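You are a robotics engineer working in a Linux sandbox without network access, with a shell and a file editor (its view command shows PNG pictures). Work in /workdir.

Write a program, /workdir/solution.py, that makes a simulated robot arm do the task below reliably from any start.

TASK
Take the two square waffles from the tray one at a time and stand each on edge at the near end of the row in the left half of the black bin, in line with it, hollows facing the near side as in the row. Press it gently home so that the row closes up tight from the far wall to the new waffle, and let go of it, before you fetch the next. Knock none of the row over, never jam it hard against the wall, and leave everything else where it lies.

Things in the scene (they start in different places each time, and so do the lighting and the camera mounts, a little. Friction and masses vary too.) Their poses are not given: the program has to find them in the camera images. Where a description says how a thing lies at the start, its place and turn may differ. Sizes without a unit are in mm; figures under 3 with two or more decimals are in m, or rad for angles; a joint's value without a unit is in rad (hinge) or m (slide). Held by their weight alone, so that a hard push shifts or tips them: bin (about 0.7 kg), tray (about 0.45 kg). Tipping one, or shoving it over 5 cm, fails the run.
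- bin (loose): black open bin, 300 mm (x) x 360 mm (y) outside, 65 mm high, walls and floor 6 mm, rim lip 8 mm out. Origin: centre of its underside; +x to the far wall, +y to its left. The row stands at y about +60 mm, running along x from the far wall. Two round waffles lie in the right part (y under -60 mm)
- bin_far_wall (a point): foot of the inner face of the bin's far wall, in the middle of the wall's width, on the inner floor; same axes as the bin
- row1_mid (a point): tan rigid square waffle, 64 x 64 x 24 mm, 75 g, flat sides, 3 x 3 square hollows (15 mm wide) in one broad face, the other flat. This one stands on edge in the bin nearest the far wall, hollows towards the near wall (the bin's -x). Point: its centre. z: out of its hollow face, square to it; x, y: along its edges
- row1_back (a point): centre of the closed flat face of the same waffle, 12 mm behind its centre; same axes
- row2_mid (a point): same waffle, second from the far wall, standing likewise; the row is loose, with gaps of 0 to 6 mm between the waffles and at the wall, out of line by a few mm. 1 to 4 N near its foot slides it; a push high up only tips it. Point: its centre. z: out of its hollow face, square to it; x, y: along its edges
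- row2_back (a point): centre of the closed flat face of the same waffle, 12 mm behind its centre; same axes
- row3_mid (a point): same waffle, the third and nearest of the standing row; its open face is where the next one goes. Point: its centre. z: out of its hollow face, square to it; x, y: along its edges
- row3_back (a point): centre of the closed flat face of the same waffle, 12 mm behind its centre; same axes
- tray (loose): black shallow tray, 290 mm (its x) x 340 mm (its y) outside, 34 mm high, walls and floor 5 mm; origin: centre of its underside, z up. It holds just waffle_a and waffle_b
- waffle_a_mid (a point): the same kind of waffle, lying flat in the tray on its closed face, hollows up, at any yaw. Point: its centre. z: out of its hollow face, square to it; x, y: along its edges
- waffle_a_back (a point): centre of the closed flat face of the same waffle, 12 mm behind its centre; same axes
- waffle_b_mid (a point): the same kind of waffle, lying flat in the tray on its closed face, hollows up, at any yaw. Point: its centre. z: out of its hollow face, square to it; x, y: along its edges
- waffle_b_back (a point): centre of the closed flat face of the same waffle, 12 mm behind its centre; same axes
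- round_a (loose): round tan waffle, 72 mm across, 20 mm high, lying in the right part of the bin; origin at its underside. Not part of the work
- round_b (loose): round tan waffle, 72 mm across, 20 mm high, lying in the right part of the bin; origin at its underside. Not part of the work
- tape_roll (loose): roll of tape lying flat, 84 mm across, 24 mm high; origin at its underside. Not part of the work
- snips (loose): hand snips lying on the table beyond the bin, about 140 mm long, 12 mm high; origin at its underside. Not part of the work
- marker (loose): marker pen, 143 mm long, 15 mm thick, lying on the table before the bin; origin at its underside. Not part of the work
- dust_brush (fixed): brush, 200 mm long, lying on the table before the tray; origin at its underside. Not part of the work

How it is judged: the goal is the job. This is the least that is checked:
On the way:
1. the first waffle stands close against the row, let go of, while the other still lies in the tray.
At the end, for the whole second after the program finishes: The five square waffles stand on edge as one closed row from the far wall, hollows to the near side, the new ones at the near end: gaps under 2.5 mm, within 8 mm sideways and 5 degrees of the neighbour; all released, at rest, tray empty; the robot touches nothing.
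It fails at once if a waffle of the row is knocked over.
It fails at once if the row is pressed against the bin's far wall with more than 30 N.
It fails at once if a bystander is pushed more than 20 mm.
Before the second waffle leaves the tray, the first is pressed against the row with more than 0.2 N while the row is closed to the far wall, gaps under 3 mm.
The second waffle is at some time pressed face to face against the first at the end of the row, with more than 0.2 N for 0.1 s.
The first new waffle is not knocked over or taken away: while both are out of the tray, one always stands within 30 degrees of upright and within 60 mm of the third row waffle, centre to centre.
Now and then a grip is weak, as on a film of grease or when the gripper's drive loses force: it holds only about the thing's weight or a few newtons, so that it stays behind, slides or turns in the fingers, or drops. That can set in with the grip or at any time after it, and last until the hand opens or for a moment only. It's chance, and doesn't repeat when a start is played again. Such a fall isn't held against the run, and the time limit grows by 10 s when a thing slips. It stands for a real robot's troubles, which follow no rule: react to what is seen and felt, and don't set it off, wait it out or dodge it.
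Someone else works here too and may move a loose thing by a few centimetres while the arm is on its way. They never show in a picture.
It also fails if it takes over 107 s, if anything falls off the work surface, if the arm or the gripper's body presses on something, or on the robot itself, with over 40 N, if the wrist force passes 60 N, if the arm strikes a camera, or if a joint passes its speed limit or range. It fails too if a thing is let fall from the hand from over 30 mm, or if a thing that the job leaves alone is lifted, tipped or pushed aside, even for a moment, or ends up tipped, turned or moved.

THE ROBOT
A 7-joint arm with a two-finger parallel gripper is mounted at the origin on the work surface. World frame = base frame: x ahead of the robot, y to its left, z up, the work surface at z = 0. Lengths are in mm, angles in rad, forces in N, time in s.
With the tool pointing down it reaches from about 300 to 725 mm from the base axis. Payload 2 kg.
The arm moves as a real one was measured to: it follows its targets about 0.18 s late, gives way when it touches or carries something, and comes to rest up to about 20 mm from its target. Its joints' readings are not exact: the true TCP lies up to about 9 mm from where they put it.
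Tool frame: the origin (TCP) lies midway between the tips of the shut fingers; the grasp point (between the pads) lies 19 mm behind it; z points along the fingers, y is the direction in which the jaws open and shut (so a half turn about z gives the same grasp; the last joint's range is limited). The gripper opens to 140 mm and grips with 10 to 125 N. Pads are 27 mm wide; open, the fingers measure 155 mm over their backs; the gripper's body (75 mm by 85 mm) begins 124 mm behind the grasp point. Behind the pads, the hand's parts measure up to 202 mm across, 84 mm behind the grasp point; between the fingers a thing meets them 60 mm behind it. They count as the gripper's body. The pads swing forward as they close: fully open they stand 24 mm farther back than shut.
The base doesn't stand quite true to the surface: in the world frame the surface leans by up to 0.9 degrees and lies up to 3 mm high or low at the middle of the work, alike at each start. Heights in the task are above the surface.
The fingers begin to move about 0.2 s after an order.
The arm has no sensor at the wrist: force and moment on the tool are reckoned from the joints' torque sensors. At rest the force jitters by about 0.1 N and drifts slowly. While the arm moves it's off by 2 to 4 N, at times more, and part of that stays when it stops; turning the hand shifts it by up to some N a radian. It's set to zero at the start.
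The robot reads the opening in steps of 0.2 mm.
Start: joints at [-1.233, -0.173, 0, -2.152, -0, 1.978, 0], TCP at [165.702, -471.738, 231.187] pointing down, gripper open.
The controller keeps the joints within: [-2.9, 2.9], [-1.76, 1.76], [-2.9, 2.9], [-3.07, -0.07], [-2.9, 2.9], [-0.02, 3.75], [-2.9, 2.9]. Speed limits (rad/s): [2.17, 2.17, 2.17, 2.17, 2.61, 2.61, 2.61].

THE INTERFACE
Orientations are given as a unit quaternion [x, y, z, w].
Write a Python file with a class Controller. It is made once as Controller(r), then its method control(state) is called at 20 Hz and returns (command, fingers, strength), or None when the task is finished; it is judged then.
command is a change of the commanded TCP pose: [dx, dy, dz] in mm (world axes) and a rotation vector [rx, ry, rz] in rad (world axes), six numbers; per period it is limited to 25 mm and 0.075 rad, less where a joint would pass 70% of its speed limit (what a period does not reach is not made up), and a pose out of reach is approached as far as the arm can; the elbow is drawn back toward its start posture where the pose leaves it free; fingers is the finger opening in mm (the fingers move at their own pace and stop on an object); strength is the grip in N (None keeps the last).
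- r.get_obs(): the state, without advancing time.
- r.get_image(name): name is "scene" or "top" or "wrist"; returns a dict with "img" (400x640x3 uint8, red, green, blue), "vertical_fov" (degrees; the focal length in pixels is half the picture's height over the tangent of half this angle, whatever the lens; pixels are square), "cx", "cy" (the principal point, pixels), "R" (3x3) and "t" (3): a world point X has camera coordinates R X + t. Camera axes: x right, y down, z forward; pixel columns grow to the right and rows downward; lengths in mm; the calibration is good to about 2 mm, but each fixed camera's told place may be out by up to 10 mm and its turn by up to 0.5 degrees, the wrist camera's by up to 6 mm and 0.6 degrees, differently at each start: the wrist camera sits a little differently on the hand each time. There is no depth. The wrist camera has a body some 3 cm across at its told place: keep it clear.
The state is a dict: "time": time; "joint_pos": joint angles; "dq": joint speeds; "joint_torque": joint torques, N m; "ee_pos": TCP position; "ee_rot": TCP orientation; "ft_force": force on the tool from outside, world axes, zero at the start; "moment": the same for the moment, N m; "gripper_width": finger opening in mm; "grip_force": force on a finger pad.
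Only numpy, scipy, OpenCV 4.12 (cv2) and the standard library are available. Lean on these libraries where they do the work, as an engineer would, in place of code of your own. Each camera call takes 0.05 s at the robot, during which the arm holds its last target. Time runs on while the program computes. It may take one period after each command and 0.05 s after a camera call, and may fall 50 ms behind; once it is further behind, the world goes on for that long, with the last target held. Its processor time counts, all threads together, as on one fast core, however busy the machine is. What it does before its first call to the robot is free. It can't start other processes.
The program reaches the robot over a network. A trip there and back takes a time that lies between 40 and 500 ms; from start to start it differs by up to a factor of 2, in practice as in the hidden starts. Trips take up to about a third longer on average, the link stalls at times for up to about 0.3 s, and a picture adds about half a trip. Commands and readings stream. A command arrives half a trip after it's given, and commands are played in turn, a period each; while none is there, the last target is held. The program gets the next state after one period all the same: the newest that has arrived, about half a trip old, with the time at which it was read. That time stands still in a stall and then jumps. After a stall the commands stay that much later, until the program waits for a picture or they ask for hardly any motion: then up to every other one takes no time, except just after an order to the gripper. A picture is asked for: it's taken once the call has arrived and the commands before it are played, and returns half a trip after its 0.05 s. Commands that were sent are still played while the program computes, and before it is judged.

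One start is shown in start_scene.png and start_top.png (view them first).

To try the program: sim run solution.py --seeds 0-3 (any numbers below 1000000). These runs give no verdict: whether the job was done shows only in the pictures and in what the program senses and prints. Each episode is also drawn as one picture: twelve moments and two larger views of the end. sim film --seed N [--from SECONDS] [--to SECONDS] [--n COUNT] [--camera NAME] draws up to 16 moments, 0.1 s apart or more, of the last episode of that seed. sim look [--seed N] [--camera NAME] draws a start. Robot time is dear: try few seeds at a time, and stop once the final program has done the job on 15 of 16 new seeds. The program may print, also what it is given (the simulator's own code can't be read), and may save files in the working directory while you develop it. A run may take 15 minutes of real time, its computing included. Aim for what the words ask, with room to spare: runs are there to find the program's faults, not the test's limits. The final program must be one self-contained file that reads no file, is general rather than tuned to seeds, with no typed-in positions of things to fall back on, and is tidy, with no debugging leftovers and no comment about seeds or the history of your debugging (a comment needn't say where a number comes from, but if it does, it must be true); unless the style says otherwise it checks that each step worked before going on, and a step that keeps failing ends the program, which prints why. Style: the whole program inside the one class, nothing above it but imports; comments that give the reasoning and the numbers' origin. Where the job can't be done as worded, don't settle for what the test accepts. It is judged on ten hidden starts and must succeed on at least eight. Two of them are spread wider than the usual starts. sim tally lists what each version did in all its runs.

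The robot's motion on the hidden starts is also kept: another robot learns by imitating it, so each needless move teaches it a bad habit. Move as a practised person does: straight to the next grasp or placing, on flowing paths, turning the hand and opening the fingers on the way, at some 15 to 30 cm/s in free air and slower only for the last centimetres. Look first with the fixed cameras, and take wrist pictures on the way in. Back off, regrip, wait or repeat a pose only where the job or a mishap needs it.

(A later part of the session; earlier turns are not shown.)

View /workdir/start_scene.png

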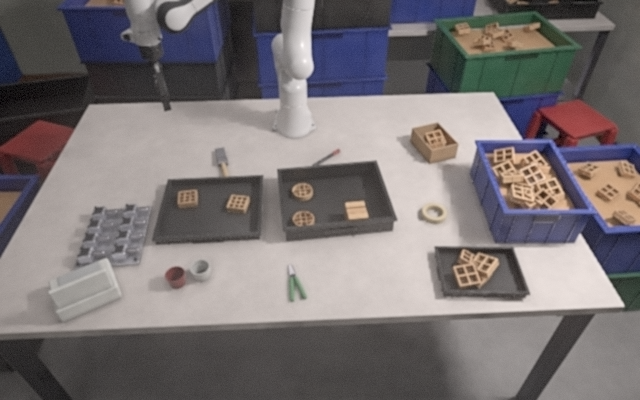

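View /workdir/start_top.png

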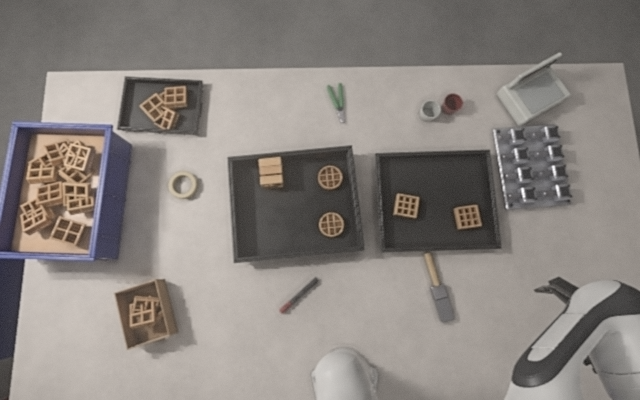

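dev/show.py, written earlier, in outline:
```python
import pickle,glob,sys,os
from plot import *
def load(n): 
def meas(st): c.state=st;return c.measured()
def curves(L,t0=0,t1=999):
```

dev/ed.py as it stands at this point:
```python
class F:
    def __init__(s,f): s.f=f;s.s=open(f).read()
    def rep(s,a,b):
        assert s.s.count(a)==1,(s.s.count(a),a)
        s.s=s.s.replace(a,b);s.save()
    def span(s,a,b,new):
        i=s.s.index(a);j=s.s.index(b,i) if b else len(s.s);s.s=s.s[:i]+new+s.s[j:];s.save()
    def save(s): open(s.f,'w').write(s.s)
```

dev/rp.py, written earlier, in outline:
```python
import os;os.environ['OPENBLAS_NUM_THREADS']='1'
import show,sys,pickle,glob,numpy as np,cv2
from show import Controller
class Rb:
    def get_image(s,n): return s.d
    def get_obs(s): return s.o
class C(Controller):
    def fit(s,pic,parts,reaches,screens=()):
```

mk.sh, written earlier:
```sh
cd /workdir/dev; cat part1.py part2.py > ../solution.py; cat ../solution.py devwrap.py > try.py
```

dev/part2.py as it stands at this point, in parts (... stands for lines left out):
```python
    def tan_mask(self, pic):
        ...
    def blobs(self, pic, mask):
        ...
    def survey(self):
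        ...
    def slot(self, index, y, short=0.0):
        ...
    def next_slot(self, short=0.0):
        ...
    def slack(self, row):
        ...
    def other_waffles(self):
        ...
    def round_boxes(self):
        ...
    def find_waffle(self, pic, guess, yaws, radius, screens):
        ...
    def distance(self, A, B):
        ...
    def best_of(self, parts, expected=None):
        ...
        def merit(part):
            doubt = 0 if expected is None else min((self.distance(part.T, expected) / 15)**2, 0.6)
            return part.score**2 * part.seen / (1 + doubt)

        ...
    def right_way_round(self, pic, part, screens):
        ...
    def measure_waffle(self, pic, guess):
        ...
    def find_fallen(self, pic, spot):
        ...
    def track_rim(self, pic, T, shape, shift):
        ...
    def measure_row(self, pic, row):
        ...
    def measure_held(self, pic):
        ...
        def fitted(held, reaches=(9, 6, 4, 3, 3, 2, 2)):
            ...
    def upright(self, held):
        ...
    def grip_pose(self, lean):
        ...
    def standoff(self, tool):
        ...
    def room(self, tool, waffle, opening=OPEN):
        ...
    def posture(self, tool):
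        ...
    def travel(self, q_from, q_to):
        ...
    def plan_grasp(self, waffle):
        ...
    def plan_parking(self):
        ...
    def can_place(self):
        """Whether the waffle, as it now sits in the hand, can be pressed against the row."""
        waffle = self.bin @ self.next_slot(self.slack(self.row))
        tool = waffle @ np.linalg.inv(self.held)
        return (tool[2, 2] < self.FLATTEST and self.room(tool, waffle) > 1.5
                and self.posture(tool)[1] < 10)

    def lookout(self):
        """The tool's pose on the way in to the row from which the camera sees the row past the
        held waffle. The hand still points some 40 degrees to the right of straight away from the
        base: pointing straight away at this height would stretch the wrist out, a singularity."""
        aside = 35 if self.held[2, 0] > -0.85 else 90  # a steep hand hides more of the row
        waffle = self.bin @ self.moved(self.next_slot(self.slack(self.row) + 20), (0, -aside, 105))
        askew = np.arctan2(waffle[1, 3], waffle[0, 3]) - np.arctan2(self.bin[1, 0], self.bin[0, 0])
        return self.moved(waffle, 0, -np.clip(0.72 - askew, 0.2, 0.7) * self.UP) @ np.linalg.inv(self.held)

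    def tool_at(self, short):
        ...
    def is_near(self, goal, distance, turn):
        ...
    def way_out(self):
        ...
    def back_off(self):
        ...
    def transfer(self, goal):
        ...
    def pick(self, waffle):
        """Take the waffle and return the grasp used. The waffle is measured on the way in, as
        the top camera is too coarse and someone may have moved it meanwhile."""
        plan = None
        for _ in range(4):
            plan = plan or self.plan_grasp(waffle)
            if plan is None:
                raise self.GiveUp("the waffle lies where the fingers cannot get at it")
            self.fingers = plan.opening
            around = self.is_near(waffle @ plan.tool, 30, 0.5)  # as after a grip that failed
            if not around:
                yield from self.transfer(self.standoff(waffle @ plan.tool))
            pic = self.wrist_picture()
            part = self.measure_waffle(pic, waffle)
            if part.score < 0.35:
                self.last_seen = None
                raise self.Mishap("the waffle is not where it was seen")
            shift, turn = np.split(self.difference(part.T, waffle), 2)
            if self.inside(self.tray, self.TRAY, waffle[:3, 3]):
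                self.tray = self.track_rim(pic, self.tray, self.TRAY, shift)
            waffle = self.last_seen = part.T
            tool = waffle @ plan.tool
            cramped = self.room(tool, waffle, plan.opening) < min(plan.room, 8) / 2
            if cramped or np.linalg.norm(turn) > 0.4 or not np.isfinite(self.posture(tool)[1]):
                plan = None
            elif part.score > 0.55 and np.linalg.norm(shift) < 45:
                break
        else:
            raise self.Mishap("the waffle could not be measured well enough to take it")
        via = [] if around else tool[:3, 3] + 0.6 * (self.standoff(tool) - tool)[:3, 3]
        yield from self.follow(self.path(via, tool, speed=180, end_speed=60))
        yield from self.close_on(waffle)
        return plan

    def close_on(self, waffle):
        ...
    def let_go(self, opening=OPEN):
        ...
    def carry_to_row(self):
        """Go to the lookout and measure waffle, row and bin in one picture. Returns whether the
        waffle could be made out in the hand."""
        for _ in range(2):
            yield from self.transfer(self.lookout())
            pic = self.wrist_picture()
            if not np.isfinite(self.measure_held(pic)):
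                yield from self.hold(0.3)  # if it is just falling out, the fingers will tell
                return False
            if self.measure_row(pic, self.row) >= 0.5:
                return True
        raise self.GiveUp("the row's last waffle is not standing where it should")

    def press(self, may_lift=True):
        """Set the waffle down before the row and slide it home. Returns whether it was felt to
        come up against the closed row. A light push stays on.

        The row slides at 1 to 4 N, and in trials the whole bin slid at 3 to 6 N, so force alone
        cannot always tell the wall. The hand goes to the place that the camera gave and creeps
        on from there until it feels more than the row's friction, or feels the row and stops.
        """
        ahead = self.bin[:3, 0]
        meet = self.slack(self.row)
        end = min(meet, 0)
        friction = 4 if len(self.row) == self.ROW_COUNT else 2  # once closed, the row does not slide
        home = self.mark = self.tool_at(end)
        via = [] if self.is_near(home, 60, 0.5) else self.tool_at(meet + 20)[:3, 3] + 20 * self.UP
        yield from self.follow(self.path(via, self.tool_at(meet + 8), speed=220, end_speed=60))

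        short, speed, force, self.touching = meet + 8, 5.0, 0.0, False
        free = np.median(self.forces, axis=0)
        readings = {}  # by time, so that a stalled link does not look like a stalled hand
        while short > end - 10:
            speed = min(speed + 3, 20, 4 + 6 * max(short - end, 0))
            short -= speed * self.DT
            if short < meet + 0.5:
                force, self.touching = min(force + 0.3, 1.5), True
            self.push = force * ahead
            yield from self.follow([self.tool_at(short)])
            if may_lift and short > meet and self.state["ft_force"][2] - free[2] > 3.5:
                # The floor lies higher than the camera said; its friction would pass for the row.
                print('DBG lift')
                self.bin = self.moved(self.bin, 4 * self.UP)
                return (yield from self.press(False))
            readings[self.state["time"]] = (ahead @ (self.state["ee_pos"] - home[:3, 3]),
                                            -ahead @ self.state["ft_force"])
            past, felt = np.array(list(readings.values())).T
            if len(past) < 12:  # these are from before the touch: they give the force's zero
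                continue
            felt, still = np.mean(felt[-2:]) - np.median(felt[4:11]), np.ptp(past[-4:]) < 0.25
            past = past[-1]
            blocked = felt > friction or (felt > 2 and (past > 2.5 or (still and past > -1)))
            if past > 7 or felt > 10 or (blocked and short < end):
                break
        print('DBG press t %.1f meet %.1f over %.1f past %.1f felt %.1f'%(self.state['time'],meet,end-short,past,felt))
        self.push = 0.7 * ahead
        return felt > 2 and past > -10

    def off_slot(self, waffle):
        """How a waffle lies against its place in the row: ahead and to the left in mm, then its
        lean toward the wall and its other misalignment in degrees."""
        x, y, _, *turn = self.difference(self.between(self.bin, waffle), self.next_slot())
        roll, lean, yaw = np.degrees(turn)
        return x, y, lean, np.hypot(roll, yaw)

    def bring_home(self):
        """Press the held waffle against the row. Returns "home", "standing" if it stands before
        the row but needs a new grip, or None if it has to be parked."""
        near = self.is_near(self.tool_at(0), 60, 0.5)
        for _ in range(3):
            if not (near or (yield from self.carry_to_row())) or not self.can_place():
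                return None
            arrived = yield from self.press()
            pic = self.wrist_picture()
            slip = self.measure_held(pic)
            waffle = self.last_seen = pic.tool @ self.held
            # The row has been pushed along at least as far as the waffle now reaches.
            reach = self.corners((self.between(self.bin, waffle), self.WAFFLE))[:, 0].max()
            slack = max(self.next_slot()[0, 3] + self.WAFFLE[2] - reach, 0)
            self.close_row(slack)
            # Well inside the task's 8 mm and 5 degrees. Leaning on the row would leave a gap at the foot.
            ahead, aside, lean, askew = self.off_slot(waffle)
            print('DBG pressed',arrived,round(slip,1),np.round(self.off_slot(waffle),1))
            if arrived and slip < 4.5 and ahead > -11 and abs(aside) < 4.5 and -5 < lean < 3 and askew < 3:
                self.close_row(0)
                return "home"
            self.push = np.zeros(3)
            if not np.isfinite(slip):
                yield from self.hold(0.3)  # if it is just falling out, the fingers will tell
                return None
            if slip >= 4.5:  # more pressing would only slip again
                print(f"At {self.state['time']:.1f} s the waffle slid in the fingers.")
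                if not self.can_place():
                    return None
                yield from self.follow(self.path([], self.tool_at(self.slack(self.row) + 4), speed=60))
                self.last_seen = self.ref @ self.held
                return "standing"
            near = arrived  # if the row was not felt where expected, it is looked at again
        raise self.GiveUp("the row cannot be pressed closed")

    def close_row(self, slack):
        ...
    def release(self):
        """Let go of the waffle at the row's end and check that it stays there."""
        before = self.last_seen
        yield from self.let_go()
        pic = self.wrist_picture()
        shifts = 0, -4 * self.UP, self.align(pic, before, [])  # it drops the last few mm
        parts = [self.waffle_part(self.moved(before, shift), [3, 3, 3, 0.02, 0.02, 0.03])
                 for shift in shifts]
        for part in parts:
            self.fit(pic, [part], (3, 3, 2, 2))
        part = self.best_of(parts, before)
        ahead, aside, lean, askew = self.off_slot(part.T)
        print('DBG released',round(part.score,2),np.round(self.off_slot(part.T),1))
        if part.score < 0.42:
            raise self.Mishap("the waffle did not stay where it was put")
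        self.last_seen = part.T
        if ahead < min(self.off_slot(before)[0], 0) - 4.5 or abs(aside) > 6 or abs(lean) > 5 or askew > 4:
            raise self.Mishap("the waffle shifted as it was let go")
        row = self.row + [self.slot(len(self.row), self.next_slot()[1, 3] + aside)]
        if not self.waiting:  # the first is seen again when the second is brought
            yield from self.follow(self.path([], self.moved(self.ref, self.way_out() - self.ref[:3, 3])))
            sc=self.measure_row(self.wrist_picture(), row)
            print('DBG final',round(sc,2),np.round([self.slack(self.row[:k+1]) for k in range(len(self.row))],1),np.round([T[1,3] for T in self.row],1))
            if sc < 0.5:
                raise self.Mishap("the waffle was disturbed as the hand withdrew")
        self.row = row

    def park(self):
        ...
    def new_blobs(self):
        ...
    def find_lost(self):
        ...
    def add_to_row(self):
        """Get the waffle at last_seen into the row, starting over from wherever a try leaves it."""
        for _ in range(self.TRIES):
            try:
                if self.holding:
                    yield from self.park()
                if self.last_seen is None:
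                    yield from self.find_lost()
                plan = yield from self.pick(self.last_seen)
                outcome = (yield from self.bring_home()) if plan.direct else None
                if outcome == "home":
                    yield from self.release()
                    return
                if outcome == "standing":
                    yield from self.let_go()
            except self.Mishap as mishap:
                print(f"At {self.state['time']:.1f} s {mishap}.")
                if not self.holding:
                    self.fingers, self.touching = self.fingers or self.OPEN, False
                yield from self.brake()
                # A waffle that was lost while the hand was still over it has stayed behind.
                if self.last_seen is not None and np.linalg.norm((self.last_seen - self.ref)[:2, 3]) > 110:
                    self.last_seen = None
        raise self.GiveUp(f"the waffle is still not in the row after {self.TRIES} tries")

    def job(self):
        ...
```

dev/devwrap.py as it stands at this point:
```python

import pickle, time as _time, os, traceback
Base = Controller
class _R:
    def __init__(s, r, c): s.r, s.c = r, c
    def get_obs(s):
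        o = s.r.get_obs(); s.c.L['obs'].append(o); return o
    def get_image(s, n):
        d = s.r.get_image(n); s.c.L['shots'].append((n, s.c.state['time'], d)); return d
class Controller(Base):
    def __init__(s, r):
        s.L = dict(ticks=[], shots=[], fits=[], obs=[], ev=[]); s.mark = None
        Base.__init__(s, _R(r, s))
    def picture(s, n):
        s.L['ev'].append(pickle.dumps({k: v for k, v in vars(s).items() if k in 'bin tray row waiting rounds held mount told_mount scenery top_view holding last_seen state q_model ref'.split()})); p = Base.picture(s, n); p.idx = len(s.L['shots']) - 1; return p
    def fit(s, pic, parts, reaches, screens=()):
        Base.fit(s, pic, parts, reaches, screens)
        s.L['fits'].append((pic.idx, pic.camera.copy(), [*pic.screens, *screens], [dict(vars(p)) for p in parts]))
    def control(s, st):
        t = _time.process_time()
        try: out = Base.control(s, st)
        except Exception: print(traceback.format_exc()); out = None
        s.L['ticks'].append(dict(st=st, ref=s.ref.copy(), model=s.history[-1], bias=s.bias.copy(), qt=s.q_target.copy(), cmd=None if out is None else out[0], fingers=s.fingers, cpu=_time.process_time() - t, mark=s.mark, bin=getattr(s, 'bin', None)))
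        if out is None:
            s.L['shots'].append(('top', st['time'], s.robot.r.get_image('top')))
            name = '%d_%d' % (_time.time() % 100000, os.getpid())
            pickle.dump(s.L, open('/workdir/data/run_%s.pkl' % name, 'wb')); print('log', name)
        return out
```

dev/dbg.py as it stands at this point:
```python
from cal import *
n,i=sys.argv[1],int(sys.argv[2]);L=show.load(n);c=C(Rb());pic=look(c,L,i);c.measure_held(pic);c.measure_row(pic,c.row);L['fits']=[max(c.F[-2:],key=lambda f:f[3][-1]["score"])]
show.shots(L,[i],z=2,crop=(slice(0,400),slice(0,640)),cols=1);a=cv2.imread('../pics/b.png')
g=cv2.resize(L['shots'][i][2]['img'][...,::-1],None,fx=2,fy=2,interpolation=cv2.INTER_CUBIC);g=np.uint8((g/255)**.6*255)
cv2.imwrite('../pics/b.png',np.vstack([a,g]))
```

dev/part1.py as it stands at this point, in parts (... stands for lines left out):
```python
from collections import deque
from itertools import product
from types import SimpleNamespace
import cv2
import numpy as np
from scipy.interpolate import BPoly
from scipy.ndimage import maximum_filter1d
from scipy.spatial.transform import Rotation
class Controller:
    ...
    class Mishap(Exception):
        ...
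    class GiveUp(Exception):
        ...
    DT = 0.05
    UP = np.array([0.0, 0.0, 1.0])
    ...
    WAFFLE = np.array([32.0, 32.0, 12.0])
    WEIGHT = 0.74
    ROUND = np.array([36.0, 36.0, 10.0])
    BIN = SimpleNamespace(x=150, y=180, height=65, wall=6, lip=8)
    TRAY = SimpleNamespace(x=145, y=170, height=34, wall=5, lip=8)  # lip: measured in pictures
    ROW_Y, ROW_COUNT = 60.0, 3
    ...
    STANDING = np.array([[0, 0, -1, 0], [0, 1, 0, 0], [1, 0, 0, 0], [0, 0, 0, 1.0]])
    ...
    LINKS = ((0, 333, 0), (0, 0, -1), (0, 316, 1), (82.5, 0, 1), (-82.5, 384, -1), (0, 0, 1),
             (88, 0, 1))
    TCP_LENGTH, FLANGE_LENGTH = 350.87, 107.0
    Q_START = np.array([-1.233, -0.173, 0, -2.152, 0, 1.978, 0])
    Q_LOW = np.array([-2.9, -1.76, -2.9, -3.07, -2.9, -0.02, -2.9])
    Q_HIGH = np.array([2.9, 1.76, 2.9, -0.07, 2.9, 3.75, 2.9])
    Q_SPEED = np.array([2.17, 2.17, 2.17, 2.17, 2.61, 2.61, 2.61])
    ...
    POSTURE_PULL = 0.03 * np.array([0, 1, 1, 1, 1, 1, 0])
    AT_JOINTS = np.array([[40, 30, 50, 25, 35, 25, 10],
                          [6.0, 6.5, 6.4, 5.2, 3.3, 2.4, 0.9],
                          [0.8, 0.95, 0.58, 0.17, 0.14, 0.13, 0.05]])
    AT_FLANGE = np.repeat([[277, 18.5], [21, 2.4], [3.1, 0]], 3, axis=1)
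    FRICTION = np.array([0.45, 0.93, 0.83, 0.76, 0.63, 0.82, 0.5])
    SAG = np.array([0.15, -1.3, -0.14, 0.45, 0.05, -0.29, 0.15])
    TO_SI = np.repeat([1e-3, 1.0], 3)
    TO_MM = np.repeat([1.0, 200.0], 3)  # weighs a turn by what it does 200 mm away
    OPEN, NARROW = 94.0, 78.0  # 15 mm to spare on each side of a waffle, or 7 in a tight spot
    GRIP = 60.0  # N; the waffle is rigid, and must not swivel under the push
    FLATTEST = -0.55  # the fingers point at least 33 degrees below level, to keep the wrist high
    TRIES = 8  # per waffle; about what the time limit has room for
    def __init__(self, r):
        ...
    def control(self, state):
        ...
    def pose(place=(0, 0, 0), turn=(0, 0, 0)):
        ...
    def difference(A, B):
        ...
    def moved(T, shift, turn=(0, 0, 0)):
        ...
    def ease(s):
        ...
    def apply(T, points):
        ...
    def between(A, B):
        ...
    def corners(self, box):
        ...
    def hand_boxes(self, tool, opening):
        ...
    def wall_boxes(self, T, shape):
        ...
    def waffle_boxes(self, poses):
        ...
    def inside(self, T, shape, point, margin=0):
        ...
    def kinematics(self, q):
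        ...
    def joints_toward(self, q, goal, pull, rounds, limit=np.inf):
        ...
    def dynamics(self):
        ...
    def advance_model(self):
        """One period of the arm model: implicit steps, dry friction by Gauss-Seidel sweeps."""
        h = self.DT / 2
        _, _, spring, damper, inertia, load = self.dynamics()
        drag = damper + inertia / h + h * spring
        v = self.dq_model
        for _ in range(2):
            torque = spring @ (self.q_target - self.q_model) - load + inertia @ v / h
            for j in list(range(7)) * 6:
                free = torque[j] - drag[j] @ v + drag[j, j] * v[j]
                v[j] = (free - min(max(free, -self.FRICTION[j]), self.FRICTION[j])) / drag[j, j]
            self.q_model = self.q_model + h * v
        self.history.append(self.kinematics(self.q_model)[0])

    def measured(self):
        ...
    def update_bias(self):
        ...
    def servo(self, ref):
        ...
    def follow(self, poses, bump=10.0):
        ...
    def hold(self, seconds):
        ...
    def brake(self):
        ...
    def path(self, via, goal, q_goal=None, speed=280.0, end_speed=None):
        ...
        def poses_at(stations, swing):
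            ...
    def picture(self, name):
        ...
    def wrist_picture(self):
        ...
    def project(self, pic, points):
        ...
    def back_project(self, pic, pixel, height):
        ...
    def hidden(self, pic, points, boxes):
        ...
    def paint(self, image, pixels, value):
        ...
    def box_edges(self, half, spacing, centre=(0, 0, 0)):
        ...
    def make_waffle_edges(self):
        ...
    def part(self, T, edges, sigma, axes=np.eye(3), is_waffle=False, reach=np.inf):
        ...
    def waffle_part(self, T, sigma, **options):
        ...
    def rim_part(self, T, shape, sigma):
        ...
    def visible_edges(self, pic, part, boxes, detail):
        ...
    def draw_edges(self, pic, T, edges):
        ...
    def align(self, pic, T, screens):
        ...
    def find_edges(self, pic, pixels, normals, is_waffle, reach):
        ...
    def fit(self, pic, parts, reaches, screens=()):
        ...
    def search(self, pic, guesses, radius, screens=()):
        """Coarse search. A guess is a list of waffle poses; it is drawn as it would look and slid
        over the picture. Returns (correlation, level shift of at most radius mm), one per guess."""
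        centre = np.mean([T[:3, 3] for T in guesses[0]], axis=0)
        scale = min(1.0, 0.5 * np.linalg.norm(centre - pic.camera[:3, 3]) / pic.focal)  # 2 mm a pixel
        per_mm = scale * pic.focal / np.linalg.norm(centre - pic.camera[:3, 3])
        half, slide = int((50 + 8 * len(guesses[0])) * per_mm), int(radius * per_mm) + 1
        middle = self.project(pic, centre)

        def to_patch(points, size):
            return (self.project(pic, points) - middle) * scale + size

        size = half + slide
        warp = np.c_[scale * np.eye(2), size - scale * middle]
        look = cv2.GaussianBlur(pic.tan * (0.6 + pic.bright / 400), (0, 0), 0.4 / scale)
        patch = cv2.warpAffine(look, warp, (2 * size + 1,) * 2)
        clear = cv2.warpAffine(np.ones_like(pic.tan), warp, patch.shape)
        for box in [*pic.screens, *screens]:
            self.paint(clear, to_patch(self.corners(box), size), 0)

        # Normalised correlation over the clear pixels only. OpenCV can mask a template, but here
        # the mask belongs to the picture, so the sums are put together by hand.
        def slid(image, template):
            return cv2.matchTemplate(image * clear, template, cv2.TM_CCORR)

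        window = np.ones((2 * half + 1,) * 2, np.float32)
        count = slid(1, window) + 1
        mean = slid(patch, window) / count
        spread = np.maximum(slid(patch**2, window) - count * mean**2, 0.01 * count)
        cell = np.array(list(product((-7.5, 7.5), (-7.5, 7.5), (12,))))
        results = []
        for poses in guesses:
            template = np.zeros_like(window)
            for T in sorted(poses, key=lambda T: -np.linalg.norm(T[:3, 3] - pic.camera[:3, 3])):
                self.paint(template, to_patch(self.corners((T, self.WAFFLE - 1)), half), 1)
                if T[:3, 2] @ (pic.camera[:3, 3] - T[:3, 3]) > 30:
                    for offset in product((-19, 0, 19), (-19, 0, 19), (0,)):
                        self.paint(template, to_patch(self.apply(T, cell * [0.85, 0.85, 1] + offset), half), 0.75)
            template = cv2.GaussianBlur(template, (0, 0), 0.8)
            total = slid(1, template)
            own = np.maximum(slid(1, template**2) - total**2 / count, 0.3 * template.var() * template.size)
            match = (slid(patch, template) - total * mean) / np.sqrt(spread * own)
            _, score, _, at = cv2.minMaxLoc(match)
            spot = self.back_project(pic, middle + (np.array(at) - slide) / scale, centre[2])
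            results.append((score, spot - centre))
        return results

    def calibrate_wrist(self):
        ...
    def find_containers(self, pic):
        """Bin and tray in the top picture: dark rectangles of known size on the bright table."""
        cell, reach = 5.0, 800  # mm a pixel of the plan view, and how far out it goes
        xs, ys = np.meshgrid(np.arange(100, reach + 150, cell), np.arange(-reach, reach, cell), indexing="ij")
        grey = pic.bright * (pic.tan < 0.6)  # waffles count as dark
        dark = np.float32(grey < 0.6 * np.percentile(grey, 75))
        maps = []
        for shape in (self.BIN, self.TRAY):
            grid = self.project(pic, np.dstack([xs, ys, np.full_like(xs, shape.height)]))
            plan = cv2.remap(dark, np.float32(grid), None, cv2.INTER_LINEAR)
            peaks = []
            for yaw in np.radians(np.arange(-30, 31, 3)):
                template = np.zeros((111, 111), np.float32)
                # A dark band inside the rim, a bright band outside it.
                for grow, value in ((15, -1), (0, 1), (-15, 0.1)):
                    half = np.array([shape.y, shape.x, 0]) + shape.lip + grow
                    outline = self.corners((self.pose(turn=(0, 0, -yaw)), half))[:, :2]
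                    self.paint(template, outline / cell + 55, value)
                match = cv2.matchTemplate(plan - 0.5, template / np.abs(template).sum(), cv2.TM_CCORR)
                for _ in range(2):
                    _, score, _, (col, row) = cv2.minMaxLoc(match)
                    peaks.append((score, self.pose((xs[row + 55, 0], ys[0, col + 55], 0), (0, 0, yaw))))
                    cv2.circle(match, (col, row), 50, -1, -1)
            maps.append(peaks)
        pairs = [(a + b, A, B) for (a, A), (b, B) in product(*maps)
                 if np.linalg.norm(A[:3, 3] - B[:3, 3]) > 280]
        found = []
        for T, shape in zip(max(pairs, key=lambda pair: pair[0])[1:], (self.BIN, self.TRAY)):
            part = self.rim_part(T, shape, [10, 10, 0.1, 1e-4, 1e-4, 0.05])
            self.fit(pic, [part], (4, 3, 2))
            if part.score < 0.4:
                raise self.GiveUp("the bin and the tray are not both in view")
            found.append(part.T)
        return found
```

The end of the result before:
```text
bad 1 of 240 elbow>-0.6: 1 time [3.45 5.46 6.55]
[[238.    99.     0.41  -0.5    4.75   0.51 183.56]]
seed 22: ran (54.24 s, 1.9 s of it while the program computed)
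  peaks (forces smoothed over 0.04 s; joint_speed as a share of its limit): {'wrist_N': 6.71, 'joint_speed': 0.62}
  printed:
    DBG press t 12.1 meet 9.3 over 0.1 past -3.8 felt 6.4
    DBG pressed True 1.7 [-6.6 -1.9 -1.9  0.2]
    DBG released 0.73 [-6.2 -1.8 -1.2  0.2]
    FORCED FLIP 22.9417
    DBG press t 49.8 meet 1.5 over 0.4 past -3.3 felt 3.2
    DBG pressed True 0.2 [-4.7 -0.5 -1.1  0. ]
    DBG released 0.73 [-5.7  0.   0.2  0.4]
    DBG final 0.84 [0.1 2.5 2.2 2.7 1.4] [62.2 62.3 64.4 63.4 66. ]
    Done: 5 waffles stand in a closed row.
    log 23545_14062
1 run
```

```bash
cd /workdir/dev; python -c "
from show import *
L=load('23545');shots(L,sel=list(range(7,20)),z=1.0,cols=5,crop=(slice(20,400),slice(130,510)))"
```

View /workdir/pics/b.png

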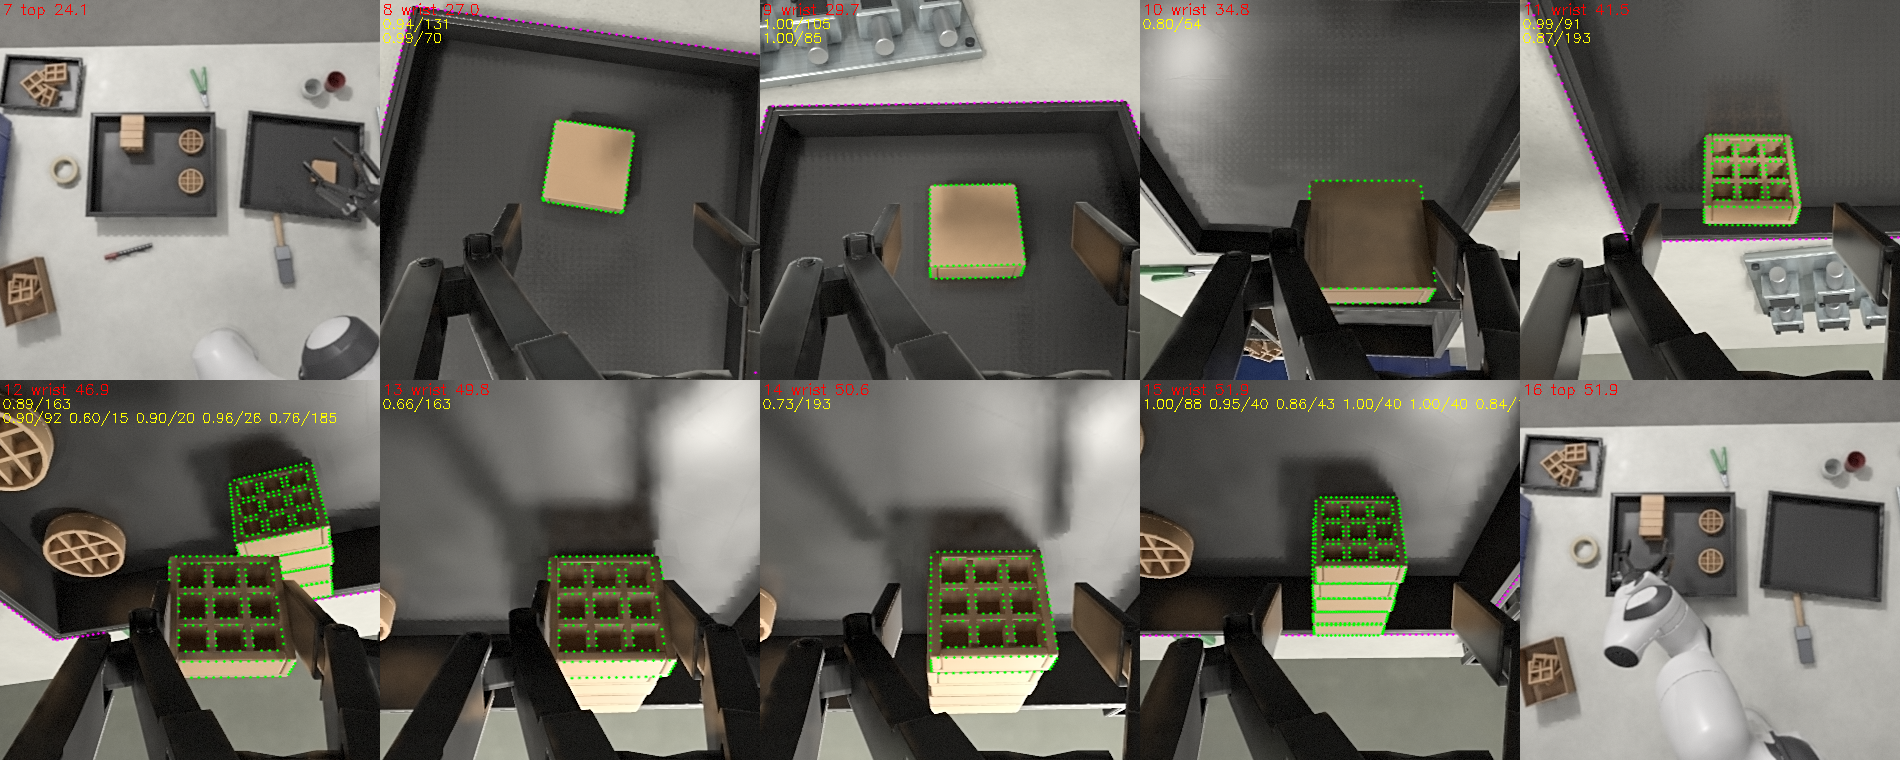

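```bash
cd /workdir/dev; cat > e13.py <<'E'
from ed import F
import re
f=F('part2.py')
f.rep('''"""Take the waffle and return the grasp used. The waffle is measured on the way in, as
        the top camera is too coarse and someone may have moved it meanwhile."""''','''"""Take the waffle. It is measured on the way in, as the top camera is too coarse and
        someone may have moved it meanwhile."""''')
f.rep("""        plan = None
        for _ in range(4):""","""        plan = None
        for look in range(4):""")
f.rep("around = self.is_near(waffle @ plan.tool, 30, 0.5)  # as after a grip that failed","around = look == 0 and self.is_near(waffle @ plan.tool, 30, 0.5)  # as for a new grip")
f.rep("np.linalg.norm(shift) < 45:","np.linalg.norm(shift) < (12 if around else 45):")
f.rep("""        yield from self.close_on(waffle)
        return plan
""","""        yield from self.close_on(waffle)
""")
f.rep('''    def bring_home(self):
        """Press the held waffle against the row. Returns "home", "standing" if it stands before
        the row but needs a new grip, or None if it has to be parked."""
        near = self.is_near(self.tool_at(0), 60, 0.5)
''','''    def bring_home(self, near):
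        """Press the held waffle against the row; near says that it was just taken up there.
        Returns "home", "standing" if it stands before the row but needs a new grip, or None if it
        has to be parked."""
''')
f.span("                if self.holding:\n                    yield from self.park()","            except self.Mishap",'''                near = False
                if not self.holding:
                    if self.last_seen is None:
                        yield from self.find_lost()
                    yield from self.pick(self.last_seen)
                    near = self.is_near(self.tool_at(0), 60, 0.5)
                outcome = (yield from self.bring_home(near)) if self.can_place() else None
                if outcome == "home":
                    yield from self.release()
                    return
                yield from self.let_go() if outcome == "standing" else self.park()
''')
f.span("        row = self.row + [self.slot(len(self.row)","    def park(",'''        row = self.row + [self.slot(len(self.row), self.next_slot()[1, 3] + aside)]
        if not self.waiting:  # the first is seen again when the second is brought
            yield from self.follow(self.path([], self.moved(self.ref, self.way_out() - self.ref[:3, 3])))
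            score = self.measure_row(self.wrist_picture(), row)
            if score < 0.5 or self.slack(self.row) - self.slack(self.row[:-1]) > 2:
                self.row = row[:-1]
                raise self.Mishap("the waffle does not stand close against the row")
        self.row = row

''')
f.s=re.sub(r" *print\('DBG.*\n","",f.s);f.rep("home = self.mark = self","home = self")
E
python e13.py
cat > devwrap.py <<'E'

import pickle, time as _time, os, traceback
Base = Controller
class _R:
    def __init__(s, r, c): s.r, s.c = r, c
    def get_obs(s):
        o = s.r.get_obs(); s.c.L['obs'].append(o); return o
    def get_image(s, n):
        d = s.r.get_image(n); s.c.L['shots'].append((n, s.c.state['time'], d)); return d
class Controller(Base):
    def __init__(s, r):
        s.L = dict(ticks=[], shots=[], fits=[], obs=[], ev=[]); s.mark = None
        Base.__init__(s, _R(r, s))
    def picture(s, n):
        s.L['ev'].append(pickle.dumps({k: v for k, v in vars(s).items() if k in 'bin tray row waiting rounds held mount told_mount scenery top_view holding last_seen state q_model ref'.split()})); p = Base.picture(s, n); p.idx = len(s.L['shots']) - 1; return p
    def fit(s, pic, parts, reaches, screens=()):
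        Base.fit(s, pic, parts, reaches, screens)
        s.L['fits'].append((pic.idx, pic.camera.copy(), [*pic.screens, *screens], [dict(vars(p)) for p in parts]))
    def press(s, may_lift=True):
        m = s.slack(s.row); s.mark = h = s.tool_at(min(m, 0))
        a = yield from Base.press(s, may_lift)
        print('DBG press', may_lift, a, 'meet %.1f past %.1f' % (m, s.bin[:3, 0] @ (s.state['ee_pos'] - h[:3, 3])), np.round(s.state['ft_force'], 1))
        return a
    def control(s, st):
        t = _time.process_time()
        try: out = Base.control(s, st)
        except Exception: print(traceback.format_exc()); out = None
        s.L['ticks'].append(dict(st=st, ref=s.ref.copy(), model=s.history[-1], bias=s.bias.copy(), qt=s.q_target.copy(), cmd=None if out is None else out[0], fingers=s.fingers, cpu=_time.process_time() - t, mark=s.mark, bin=getattr(s, 'bin', None)))
        if out is None:
            s.L['shots'].append(('top', st['time'], s.robot.r.get_image('top')))
            name = '%d_%d' % (_time.time() % 100000, os.getpid())
            pickle.dump(s.L, open('/workdir/data/run_%s.pkl' % name, 'wb')); print('log', name)
        return out
E
sh mk.sh; awk 'length>108{print FILENAME":"FNR": "$0}' part1.py part2.py
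cat > movewrap.py <<'E'

Logged = Controller
class Controller(Logged):
    k = 0
    def survey(s):
        Logged.survey(s)
        s.bin = s.moved(s.bin, (25 * SG, -30 * SG, 0), (0, 0, 0.08 * SG))
        s.waiting[0] = s.moved(s.waiting[0], (-30 * SG, 28, 0), (0, 0, 0.3))
    def measure_waffle(s, pic, guess):
        p = Logged.measure_waffle(s, pic, guess); s.k += 1
        if s.k == LATE: p.T = s.moved(p.T, 22 * (pic.tool[:3, 1] * [1, 1, 0])); print('FORCED LATE MOVE')
        return p
E
cd ..; (cat dev/try.py; echo "SG=1;LATE=2"; cat dev/movewrap.py) > dev/mv1.py; (cat dev/try.py; echo "SG=-1;LATE=0"; cat dev/movewrap.py) > dev/mv2.py; sim run dev/mv1.py --seeds 23 | grep -v drawn & sim run dev/mv2.py --seeds 24 | grep -v drawn; wait
```

```text
part1.py:598:                         self.paint(template, to_patch(self.apply(T, cell * [0.85, 0.85, 1] + offset), half), 0.75)
part1.py:627:         xs, ys = np.meshgrid(np.arange(100, reach + 150, cell), np.arange(-reach, reach, cell), indexing="ij")
part2.py:437:             raise self.Mishap("the grip is weak" if wide_enough else "the fingers missed the waffle's sides")
seed 24: ran (33.84 s, 0.92 s of it while the program computed)
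  peaks (forces smoothed over 0.04 s; joint_speed as a share of its limit): {'wrist_N': 3.63, 'joint_speed': 0.51}
  printed:
    DBG press True True meet 8.3 past 2.3 [-3.5 -2.5 -0.9]
    DBG press True True meet 0.0 past 2.6 [-1.   0.3 -1.4]
    DBG press True True meet -0.4 past 0.2 [-2.3 -1.2 -1.9]
    Done: 5 waffles stand in a closed row.
    log 23746_15310
1 run
seed 23: ran (38.08 s, 1.87 s of it while the program computed)
  peaks (forces smoothed over 0.04 s; joint_speed as a share of its limit): {'wrist_N': 7.71, 'joint_speed': 0.55}
  printed:
    DBG press True True meet 6.5 past 0.3 [-6.9  3.1  1.3]
    At 13.7 s the waffle shifted as it was let go.
    FORCED LATE MOVE
    DBG press True True meet 0.0 past -0.4 [-6.   3.9  1.4]
    DBG press True True meet 0.8 past -3.0 [-5.6  2.3  0.8]
    Done: 5 waffles stand in a closed row.
    log 23767_15311
1 run
```

```bash
cd /workdir/dev; cat > os_.py <<'E'
from rp import *
for n in sys.argv[1:]:
  L=show.load(n);c=C(Rb())
  for i,(nm,t,d) in enumerate(L['shots'][:-1]):
    if nm!='wrist' or i<2: continue
    vars(c).update(pickle.loads(L['ev'][i]))
    if c.ref[1,3]<0 or c.ref[2,3]>60: continue
    P=[f[3][0] for f in L['fits'] if f[0]==i and len(f[3])==1 and f[3][0]['is_waffle']][:3]
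    print(n,i,'held' if c.holding else 'free',' '.join('%.2f/%d %s z%.1f'%(p['score'],p['seen'],np.round(c.off_slot(p['T']),1),c.between(c.bin,p['T'])[2,3]-38) for p in P))
E
python os_.py 23746 23767;  python -c "
from show import *
K=dict(z=1.0,cols=5,crop=(slice(20,400),slice(130,510)))
L=load('23746');shots(L,sel=[2,3,4,5,6],**K);a=cv2.imread('../pics/b.png')
L=load('23767');shots(L,sel=[3,4,5,6,7,8,9,10,11,12],**K);b=cv2.imread('../pics/b.png')
cv2.imwrite('../pics/b.png',np.vstack([a,b]))"
```

View /workdir/pics/b.png

```text
23746 4 held 0.58/162 [ 0.1 -1.8 -2.1  0.5] z4.5 0.58/163 [ 0.3 -1.8 -2.1  0.5] z4.4 0.60/164 [-0.8 -2.1 -5.1  0.9] z4.7
23746 5 held 0.65/161 [ 0.8 -0.1 -0.9  0.1] z3.1 0.61/161 [ 1.2  0.1 -0.7  0.4] z2.8 0.63/163 [ 0.7 -0.1 -0.9  0.3] z3.1
23746 6 free 0.41/193 [ 2.7 -1.3  1.5  0.5] z1.2 0.28/193 [ 3.8  0.7 -1.1  0.6] z-3.7 0.58/193 [-3.2 -2.7  1.2  1. ] z-1.2
23746 10 held 0.58/165 [-0.2 -0.7 -0.7  0.1] z3.2 0.58/165 [-0.3 -0.8 -0.7  0.2] z3.3 0.49/164 [-1.4 -0.9 -3.7  0.2] z3.6
23746 11 free 0.66/193 [-2.1 -1.7  0.2  1.1] z3.5 0.68/193 [-1.4 -1.6 -0.9  1.1] z-0.5 0.72/193 [-2.  -1.7  1.1  0.8] z0.4
23767 4 held 0.76/164 [-0.9 -0.5 -1.5  0.2] z3.1 0.76/162 [-0.9 -0.5 -1.5  0.2] z3.1 0.76/164 [-0.9 -0.5 -1.5  0.2] z3.1
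23767 5 free 0.34/193 [-3.1 -0.8 -2.4  0.5] z3.4 0.27/193 [-1.8 -0.7 -3.8  1.4] z-0.8 0.54/193 [-8.8 -0.4 -2.4  1.4] z5.0
23767 6 free 0.28/177 [10.   5.5 -0.7 48.5] z5.4 0.68/193 [-2.4  1.2  0.1  0.9] z-2.6
23767 9 held 0.71/164 [-0.9 -1.8 -0.9  1. ] z3.3 0.69/162 [-0.4 -1.7 -0.3  0.8] z3.1 0.70/163 [-0.3 -1.7 -0.3  0.8] z3.1
23767 10 free 0.53/193 [-3.1 -1.9 -1.2  0.8] z4.4 0.52/193 [-1.8 -1.4 -1.7  0.9] z-0.1 0.52/193 [-1.9 -1.5 -1.7  0.8] z-0.0
23767 13 held 0.58/162 [-4.1 -1.  -0.9  0.6] z1.3 0.59/162 [-4.1 -1.  -0.9  0.6] z1.3 0.66/163 [-4.1 -1.  -1.9  0.6] z1.2
23767 14 free 0.64/193 [-4.5 -0.3 -0.   0.8] z0.4 0.55/193 [-6.2 -0.5 -5.   1.6] z-1.3 0.63/193 [-4.5 -0.3 -0.1  0.8] z0.4
```

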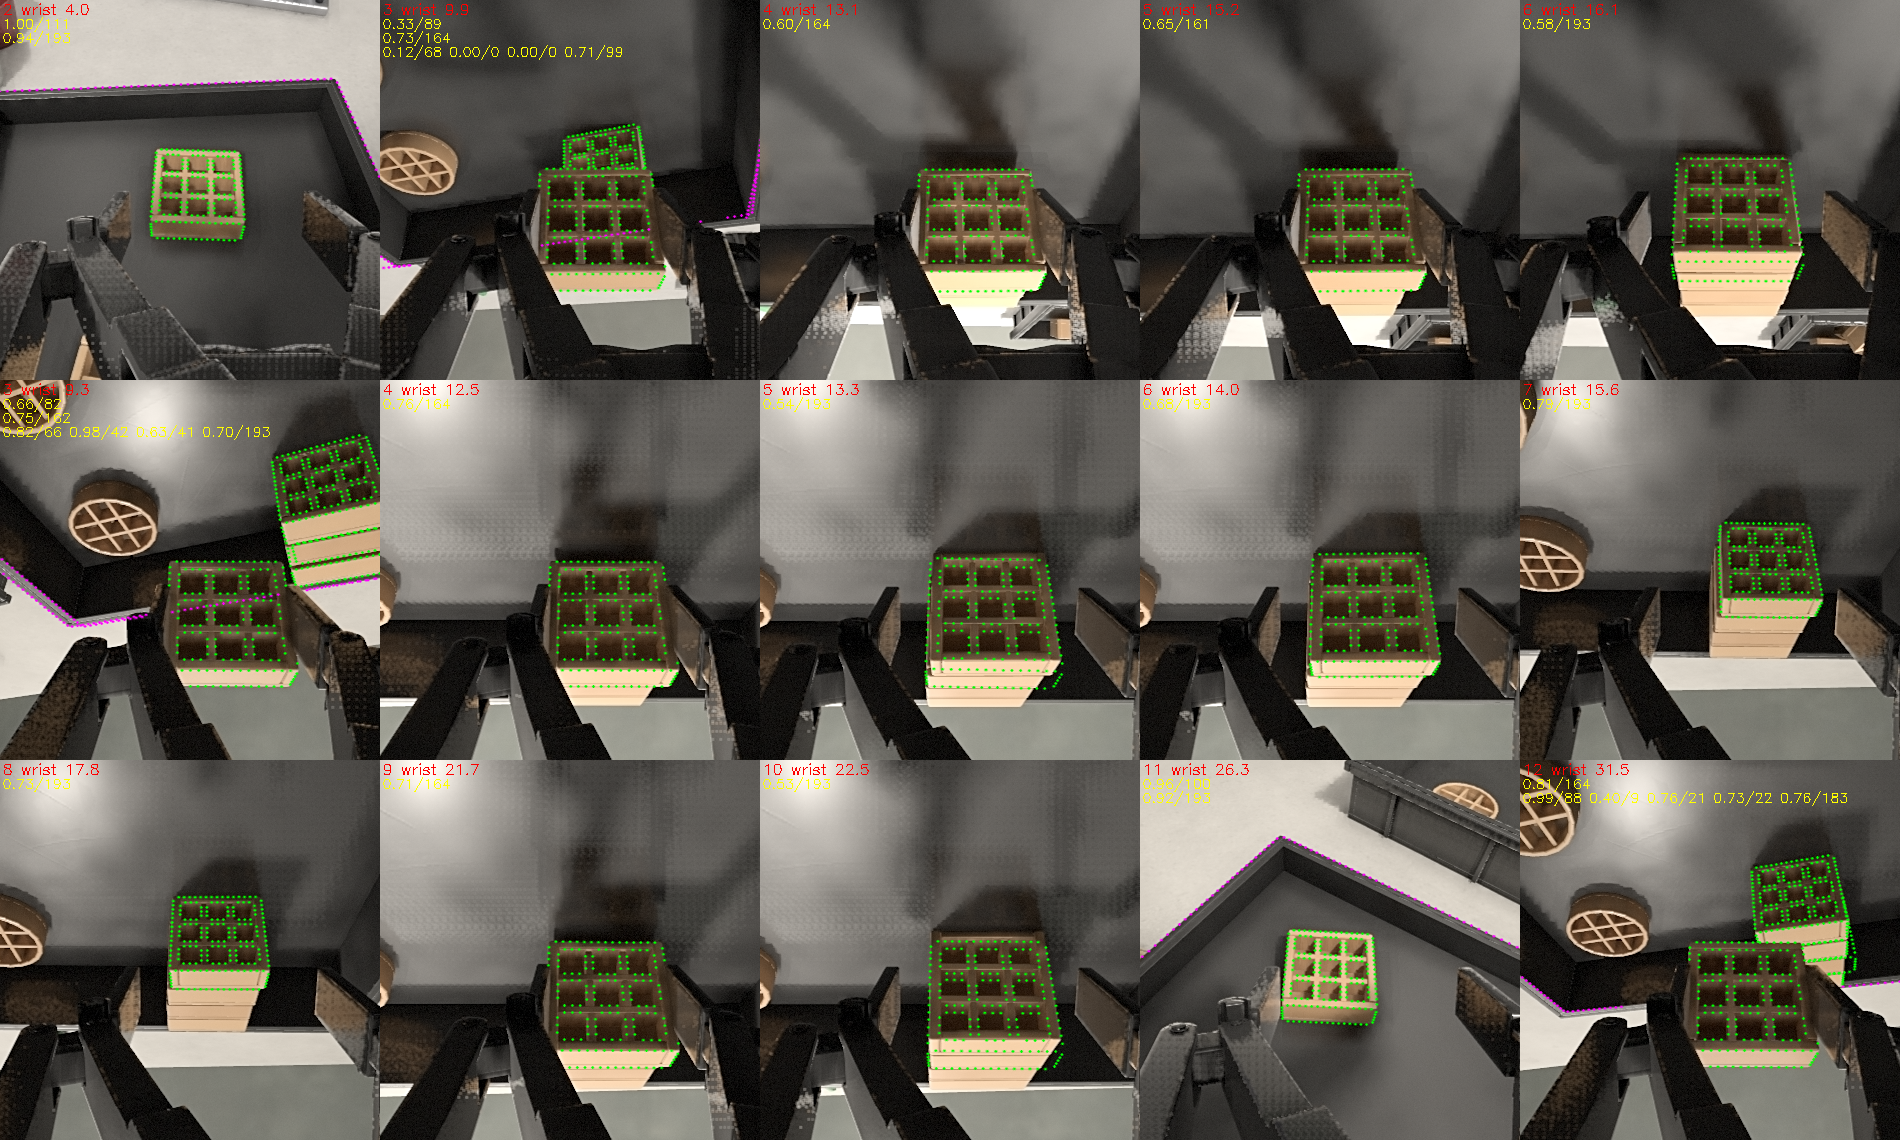

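```bash
cd /workdir/dev; cat > e14.py <<'E'
from ed import F
f=F('part2.py')
f.rep("min((self.distance(part.T, expected) / 15)**2, 0.6)","min(self.distance(part.T, expected) / 14, 0.6)")
f.span("        shifts = 0, -4 * self.UP","        ahead, aside, lean, askew = self.off_slot(part.T)",'''        # It should just have dropped the last few mm and come upright.
        level = self.moved(before, 0, Rotation.align_vectors([self.bin[:3, 2]], [before[:3, 0]])[0].as_rotvec())
        parts = [self.waffle_part(self.moved(level, -drop * self.UP), [0.5, 2, 1, 0.01, 0.01, 0.02])
                 for drop in (0, 2, 4, 6, 8)]
        parts.append(self.waffle_part(self.moved(level, self.align(pic, level, [])), [3, 3, 3, 0.02, 0.02, 0.03]))
        for part in parts:
            self.fit(pic, [part], (3, 2, 2))
        part = self.best_of(parts, self.moved(level, -4 * self.UP))
''')
f.rep('''        level = self.moved(before, 0, Rotation.align_vectors([self.bin[:3, 2]], [before[:3, 0]])[0].as_rotvec())
''','''        level = self.moved(before, 0, np.cross(before[:3, 0], self.bin[:3, 2]))
''')
f.rep('''        parts.append(self.waffle_part(self.moved(level, self.align(pic, level, [])), [3, 3, 3, 0.02, 0.02, 0.03]))
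''','''        aligned = self.moved(level, self.align(pic, level, []))
        parts.append(self.waffle_part(aligned, [3, 3, 3, 0.02, 0.02, 0.03]))
''')
f.span("        for _ in range(2):\n            yield from self.transfer(self.lookout())","        raise self.GiveUp(\"the row's last",'''        wider = 0
        for look in range(3):
            yield from self.transfer(self.lookout(wider))
            pic, before = self.wrist_picture(), self.bin @ self.next_slot()
            if not np.isfinite(self.measure_held(pic)):
                yield from self.hold(0.3)  # if it is just falling out, the fingers will tell
                return False
            if self.measure_row(pic, self.row) < 0.5:  # moved, it may lie behind the held waffle
                wider += 30
            elif look or self.distance(self.bin @ self.next_slot(), before) < 28:
                return True
''')
f.rep("def lookout(self):","def lookout(self, wider):")
f.rep("""        waffle = self.bin @ self.moved(self.next_slot(self.slack(self.row) + 20), (0, -aside, 105))
""","""        offset = 0, -aside - wider, 105 + wider
        waffle = self.bin @ self.moved(self.next_slot(self.slack(self.row) + 20), offset)
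""")
f.rep("""            raise self.Mishap("the grip is weak" if wide_enough else "the fingers missed the waffle's sides")""","""            raise self.Mishap("the grip is weak" if wide_enough else "the fingers missed the waffle")""")
f=F('part1.py')
f.rep("""        cell = np.array(list(product((-7.5, 7.5), (-7.5, 7.5), (12,))))""","""        hollow = np.array(list(product((-6.4, 6.4), (-6.4, 6.4), (12,))))  # the part that looks dark""")
f.rep("self.apply(T, cell * [0.85, 0.85, 1] + offset)","self.apply(T, hollow + offset)")
f.rep("""np.arange(-reach, reach, cell), indexing="ij")""","""np.arange(-reach, reach, cell),
                             indexing="ij")""")
E
python e14.py; sh mk.sh; cat > rel.py <<'E'
from rp import *
for p in sorted(glob.glob('../data/run_2[123]*'))[4:]:
  L=pickle.load(open(p,'rb'));c=C(Rb());j=0;prev=False;o=[]
  for i,(nm,t,d) in enumerate(L['shots'][:-1]):
    if nm!='wrist' or i<2: continue
    c.robot.d=d;c.robot.o=L['obs'][j];j+=1;vars(c).update(pickle.loads(L['ev'][i]));c.idx=i;c.F=[]
    if c.holding:
        prev=c.ref[2,3]<60 and c.ref[1,3]>0
        if prev: pic=c.wrist_picture();s=c.measure_held(pic);W=pic.tool@c.held;a=c.off_slot(W);o.append('P%.1f/%.0f/%.0f'%(s,a[1],a[2]))
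        continue
    if not prev: continue
    prev=False;c.last_seen=W;c.let_go=lambda:iter(());c.waiting=[1];B=c.best_of
    def bo(P,e=None): c.bp=B(P,e);return c.bp
    c.best_of=bo
    try: list(c.release());m=''
    except Exception as e: m=str(e)
    del c.best_of
    d=c.difference(c.bp.T,W);o.append('R%.2f[%.0f %.0f %.0f]%s |'%(c.bp.score,*d[:3],m))
  print(p[12:17],*o)
E
python rel.py
```

```text
21379 P1.1/-0/-2 R0.73[-0 0 -2] | P0.7/-1/-2 R0.73[0 -1 -1] |
21380 P0.3/-1/-1 R0.66[1 1 -5] | P0.9/-1/-0 R0.64[2 2 -5] |
21388 P0.8/-2/-2 R0.73[-1 0 -6] | P0.3/-1/-1 R0.82[-1 1 -5] |
21455 P1.1/3/-2 R0.73[0 -1 -1] | P2.1/-0/-1 P0.8/-3/-2 R0.69[-1 1 -5] |
21516 P1.5/-1/-0 R0.70[-0 1 -4] | P0.4/-0/-2 R0.77[0 1 -5] |
21525 P1.6/-6/-1 P0.2/-1/-1 R0.68[-0 -0 -4] | P2.5/-2/-2 R0.72[1 0 -4] |
21587 P1.9/-1/-2 R0.64[-1 0 -7] | P0.4/-0/-1 R0.70[-0 1 -6] |
21607 P6.4/-0/6 R0.72[-0 2 -3] | P2.4/1/-2 R0.58[3 1 -2] |
22111 P0.6/-0/-1 R0.70[-1 1 -5] | P0.2/-0/-1 R0.65[-0 0 -5] |
22138 P1.9/-0/-2 R0.71[-1 -1 -2] | P0.7/-1/-1 R0.65[-0 0 -1] |
22172 P1.9/-3/-1 R0.70[-1 1 -0] | P17.2/4/-1 P0.5/-0/-1 R0.67[-0 0 -0] |
22256 P1.1/1/-2 R0.62[0 -1 1] | P1.1/3/-2 P0.7/2/-1 R0.56[-22 -3 5]the waffle shifted as it was let go | P8.8/1/2 P0.5/-2/-1 R0.61[-0 -1 -4] |
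22556
22602 P0.1/-1/-1 R0.67[-1 2 -4] |
22650 P0.9/0/-2 R0.68[1 2 -5] | P1.3/-0/0 R0.59[-1 0 -6] |
22659 P1.7/-1/-2 R0.72[0 0 -5] | P0.2/-1/-1 R0.79[1 1 -5] |
22812
22904 P2.4/-1/-2 R0.60[1 3 -5] | P0.5/-1/-1 R0.69[0 -1 -5] |
22929 P0.3/-1/-1 R0.74[-1 0 -5] | P0.3/-1/-1 R0.81[0 -0 -5] |
22951 P0.9/-2/-3 R0.68[-1 -0 -5] | P0.7/-0/-2 R0.68[-0 -1 -4] |
23206 P1.4/-2/-2 R0.70[-0 1 -3] |
23545 P1.7/-2/-2 R0.67[0 0 -3] | P0.2/-1/-1 R0.73[-0 1 -3] |
23746 P0.9/-2/-2 P0.4/-0/-1 R0.58[-4 -3 -4] | P0.8/-1/-1 R0.72[-1 -1 -3] |
23767 P0.4/-1/-2 R0.54[0 0 -7] | P1.0/-2/-1 R0.74[0 1 -7] | P0.9/-1/-2 R0.66[-0 1 -1] |
```

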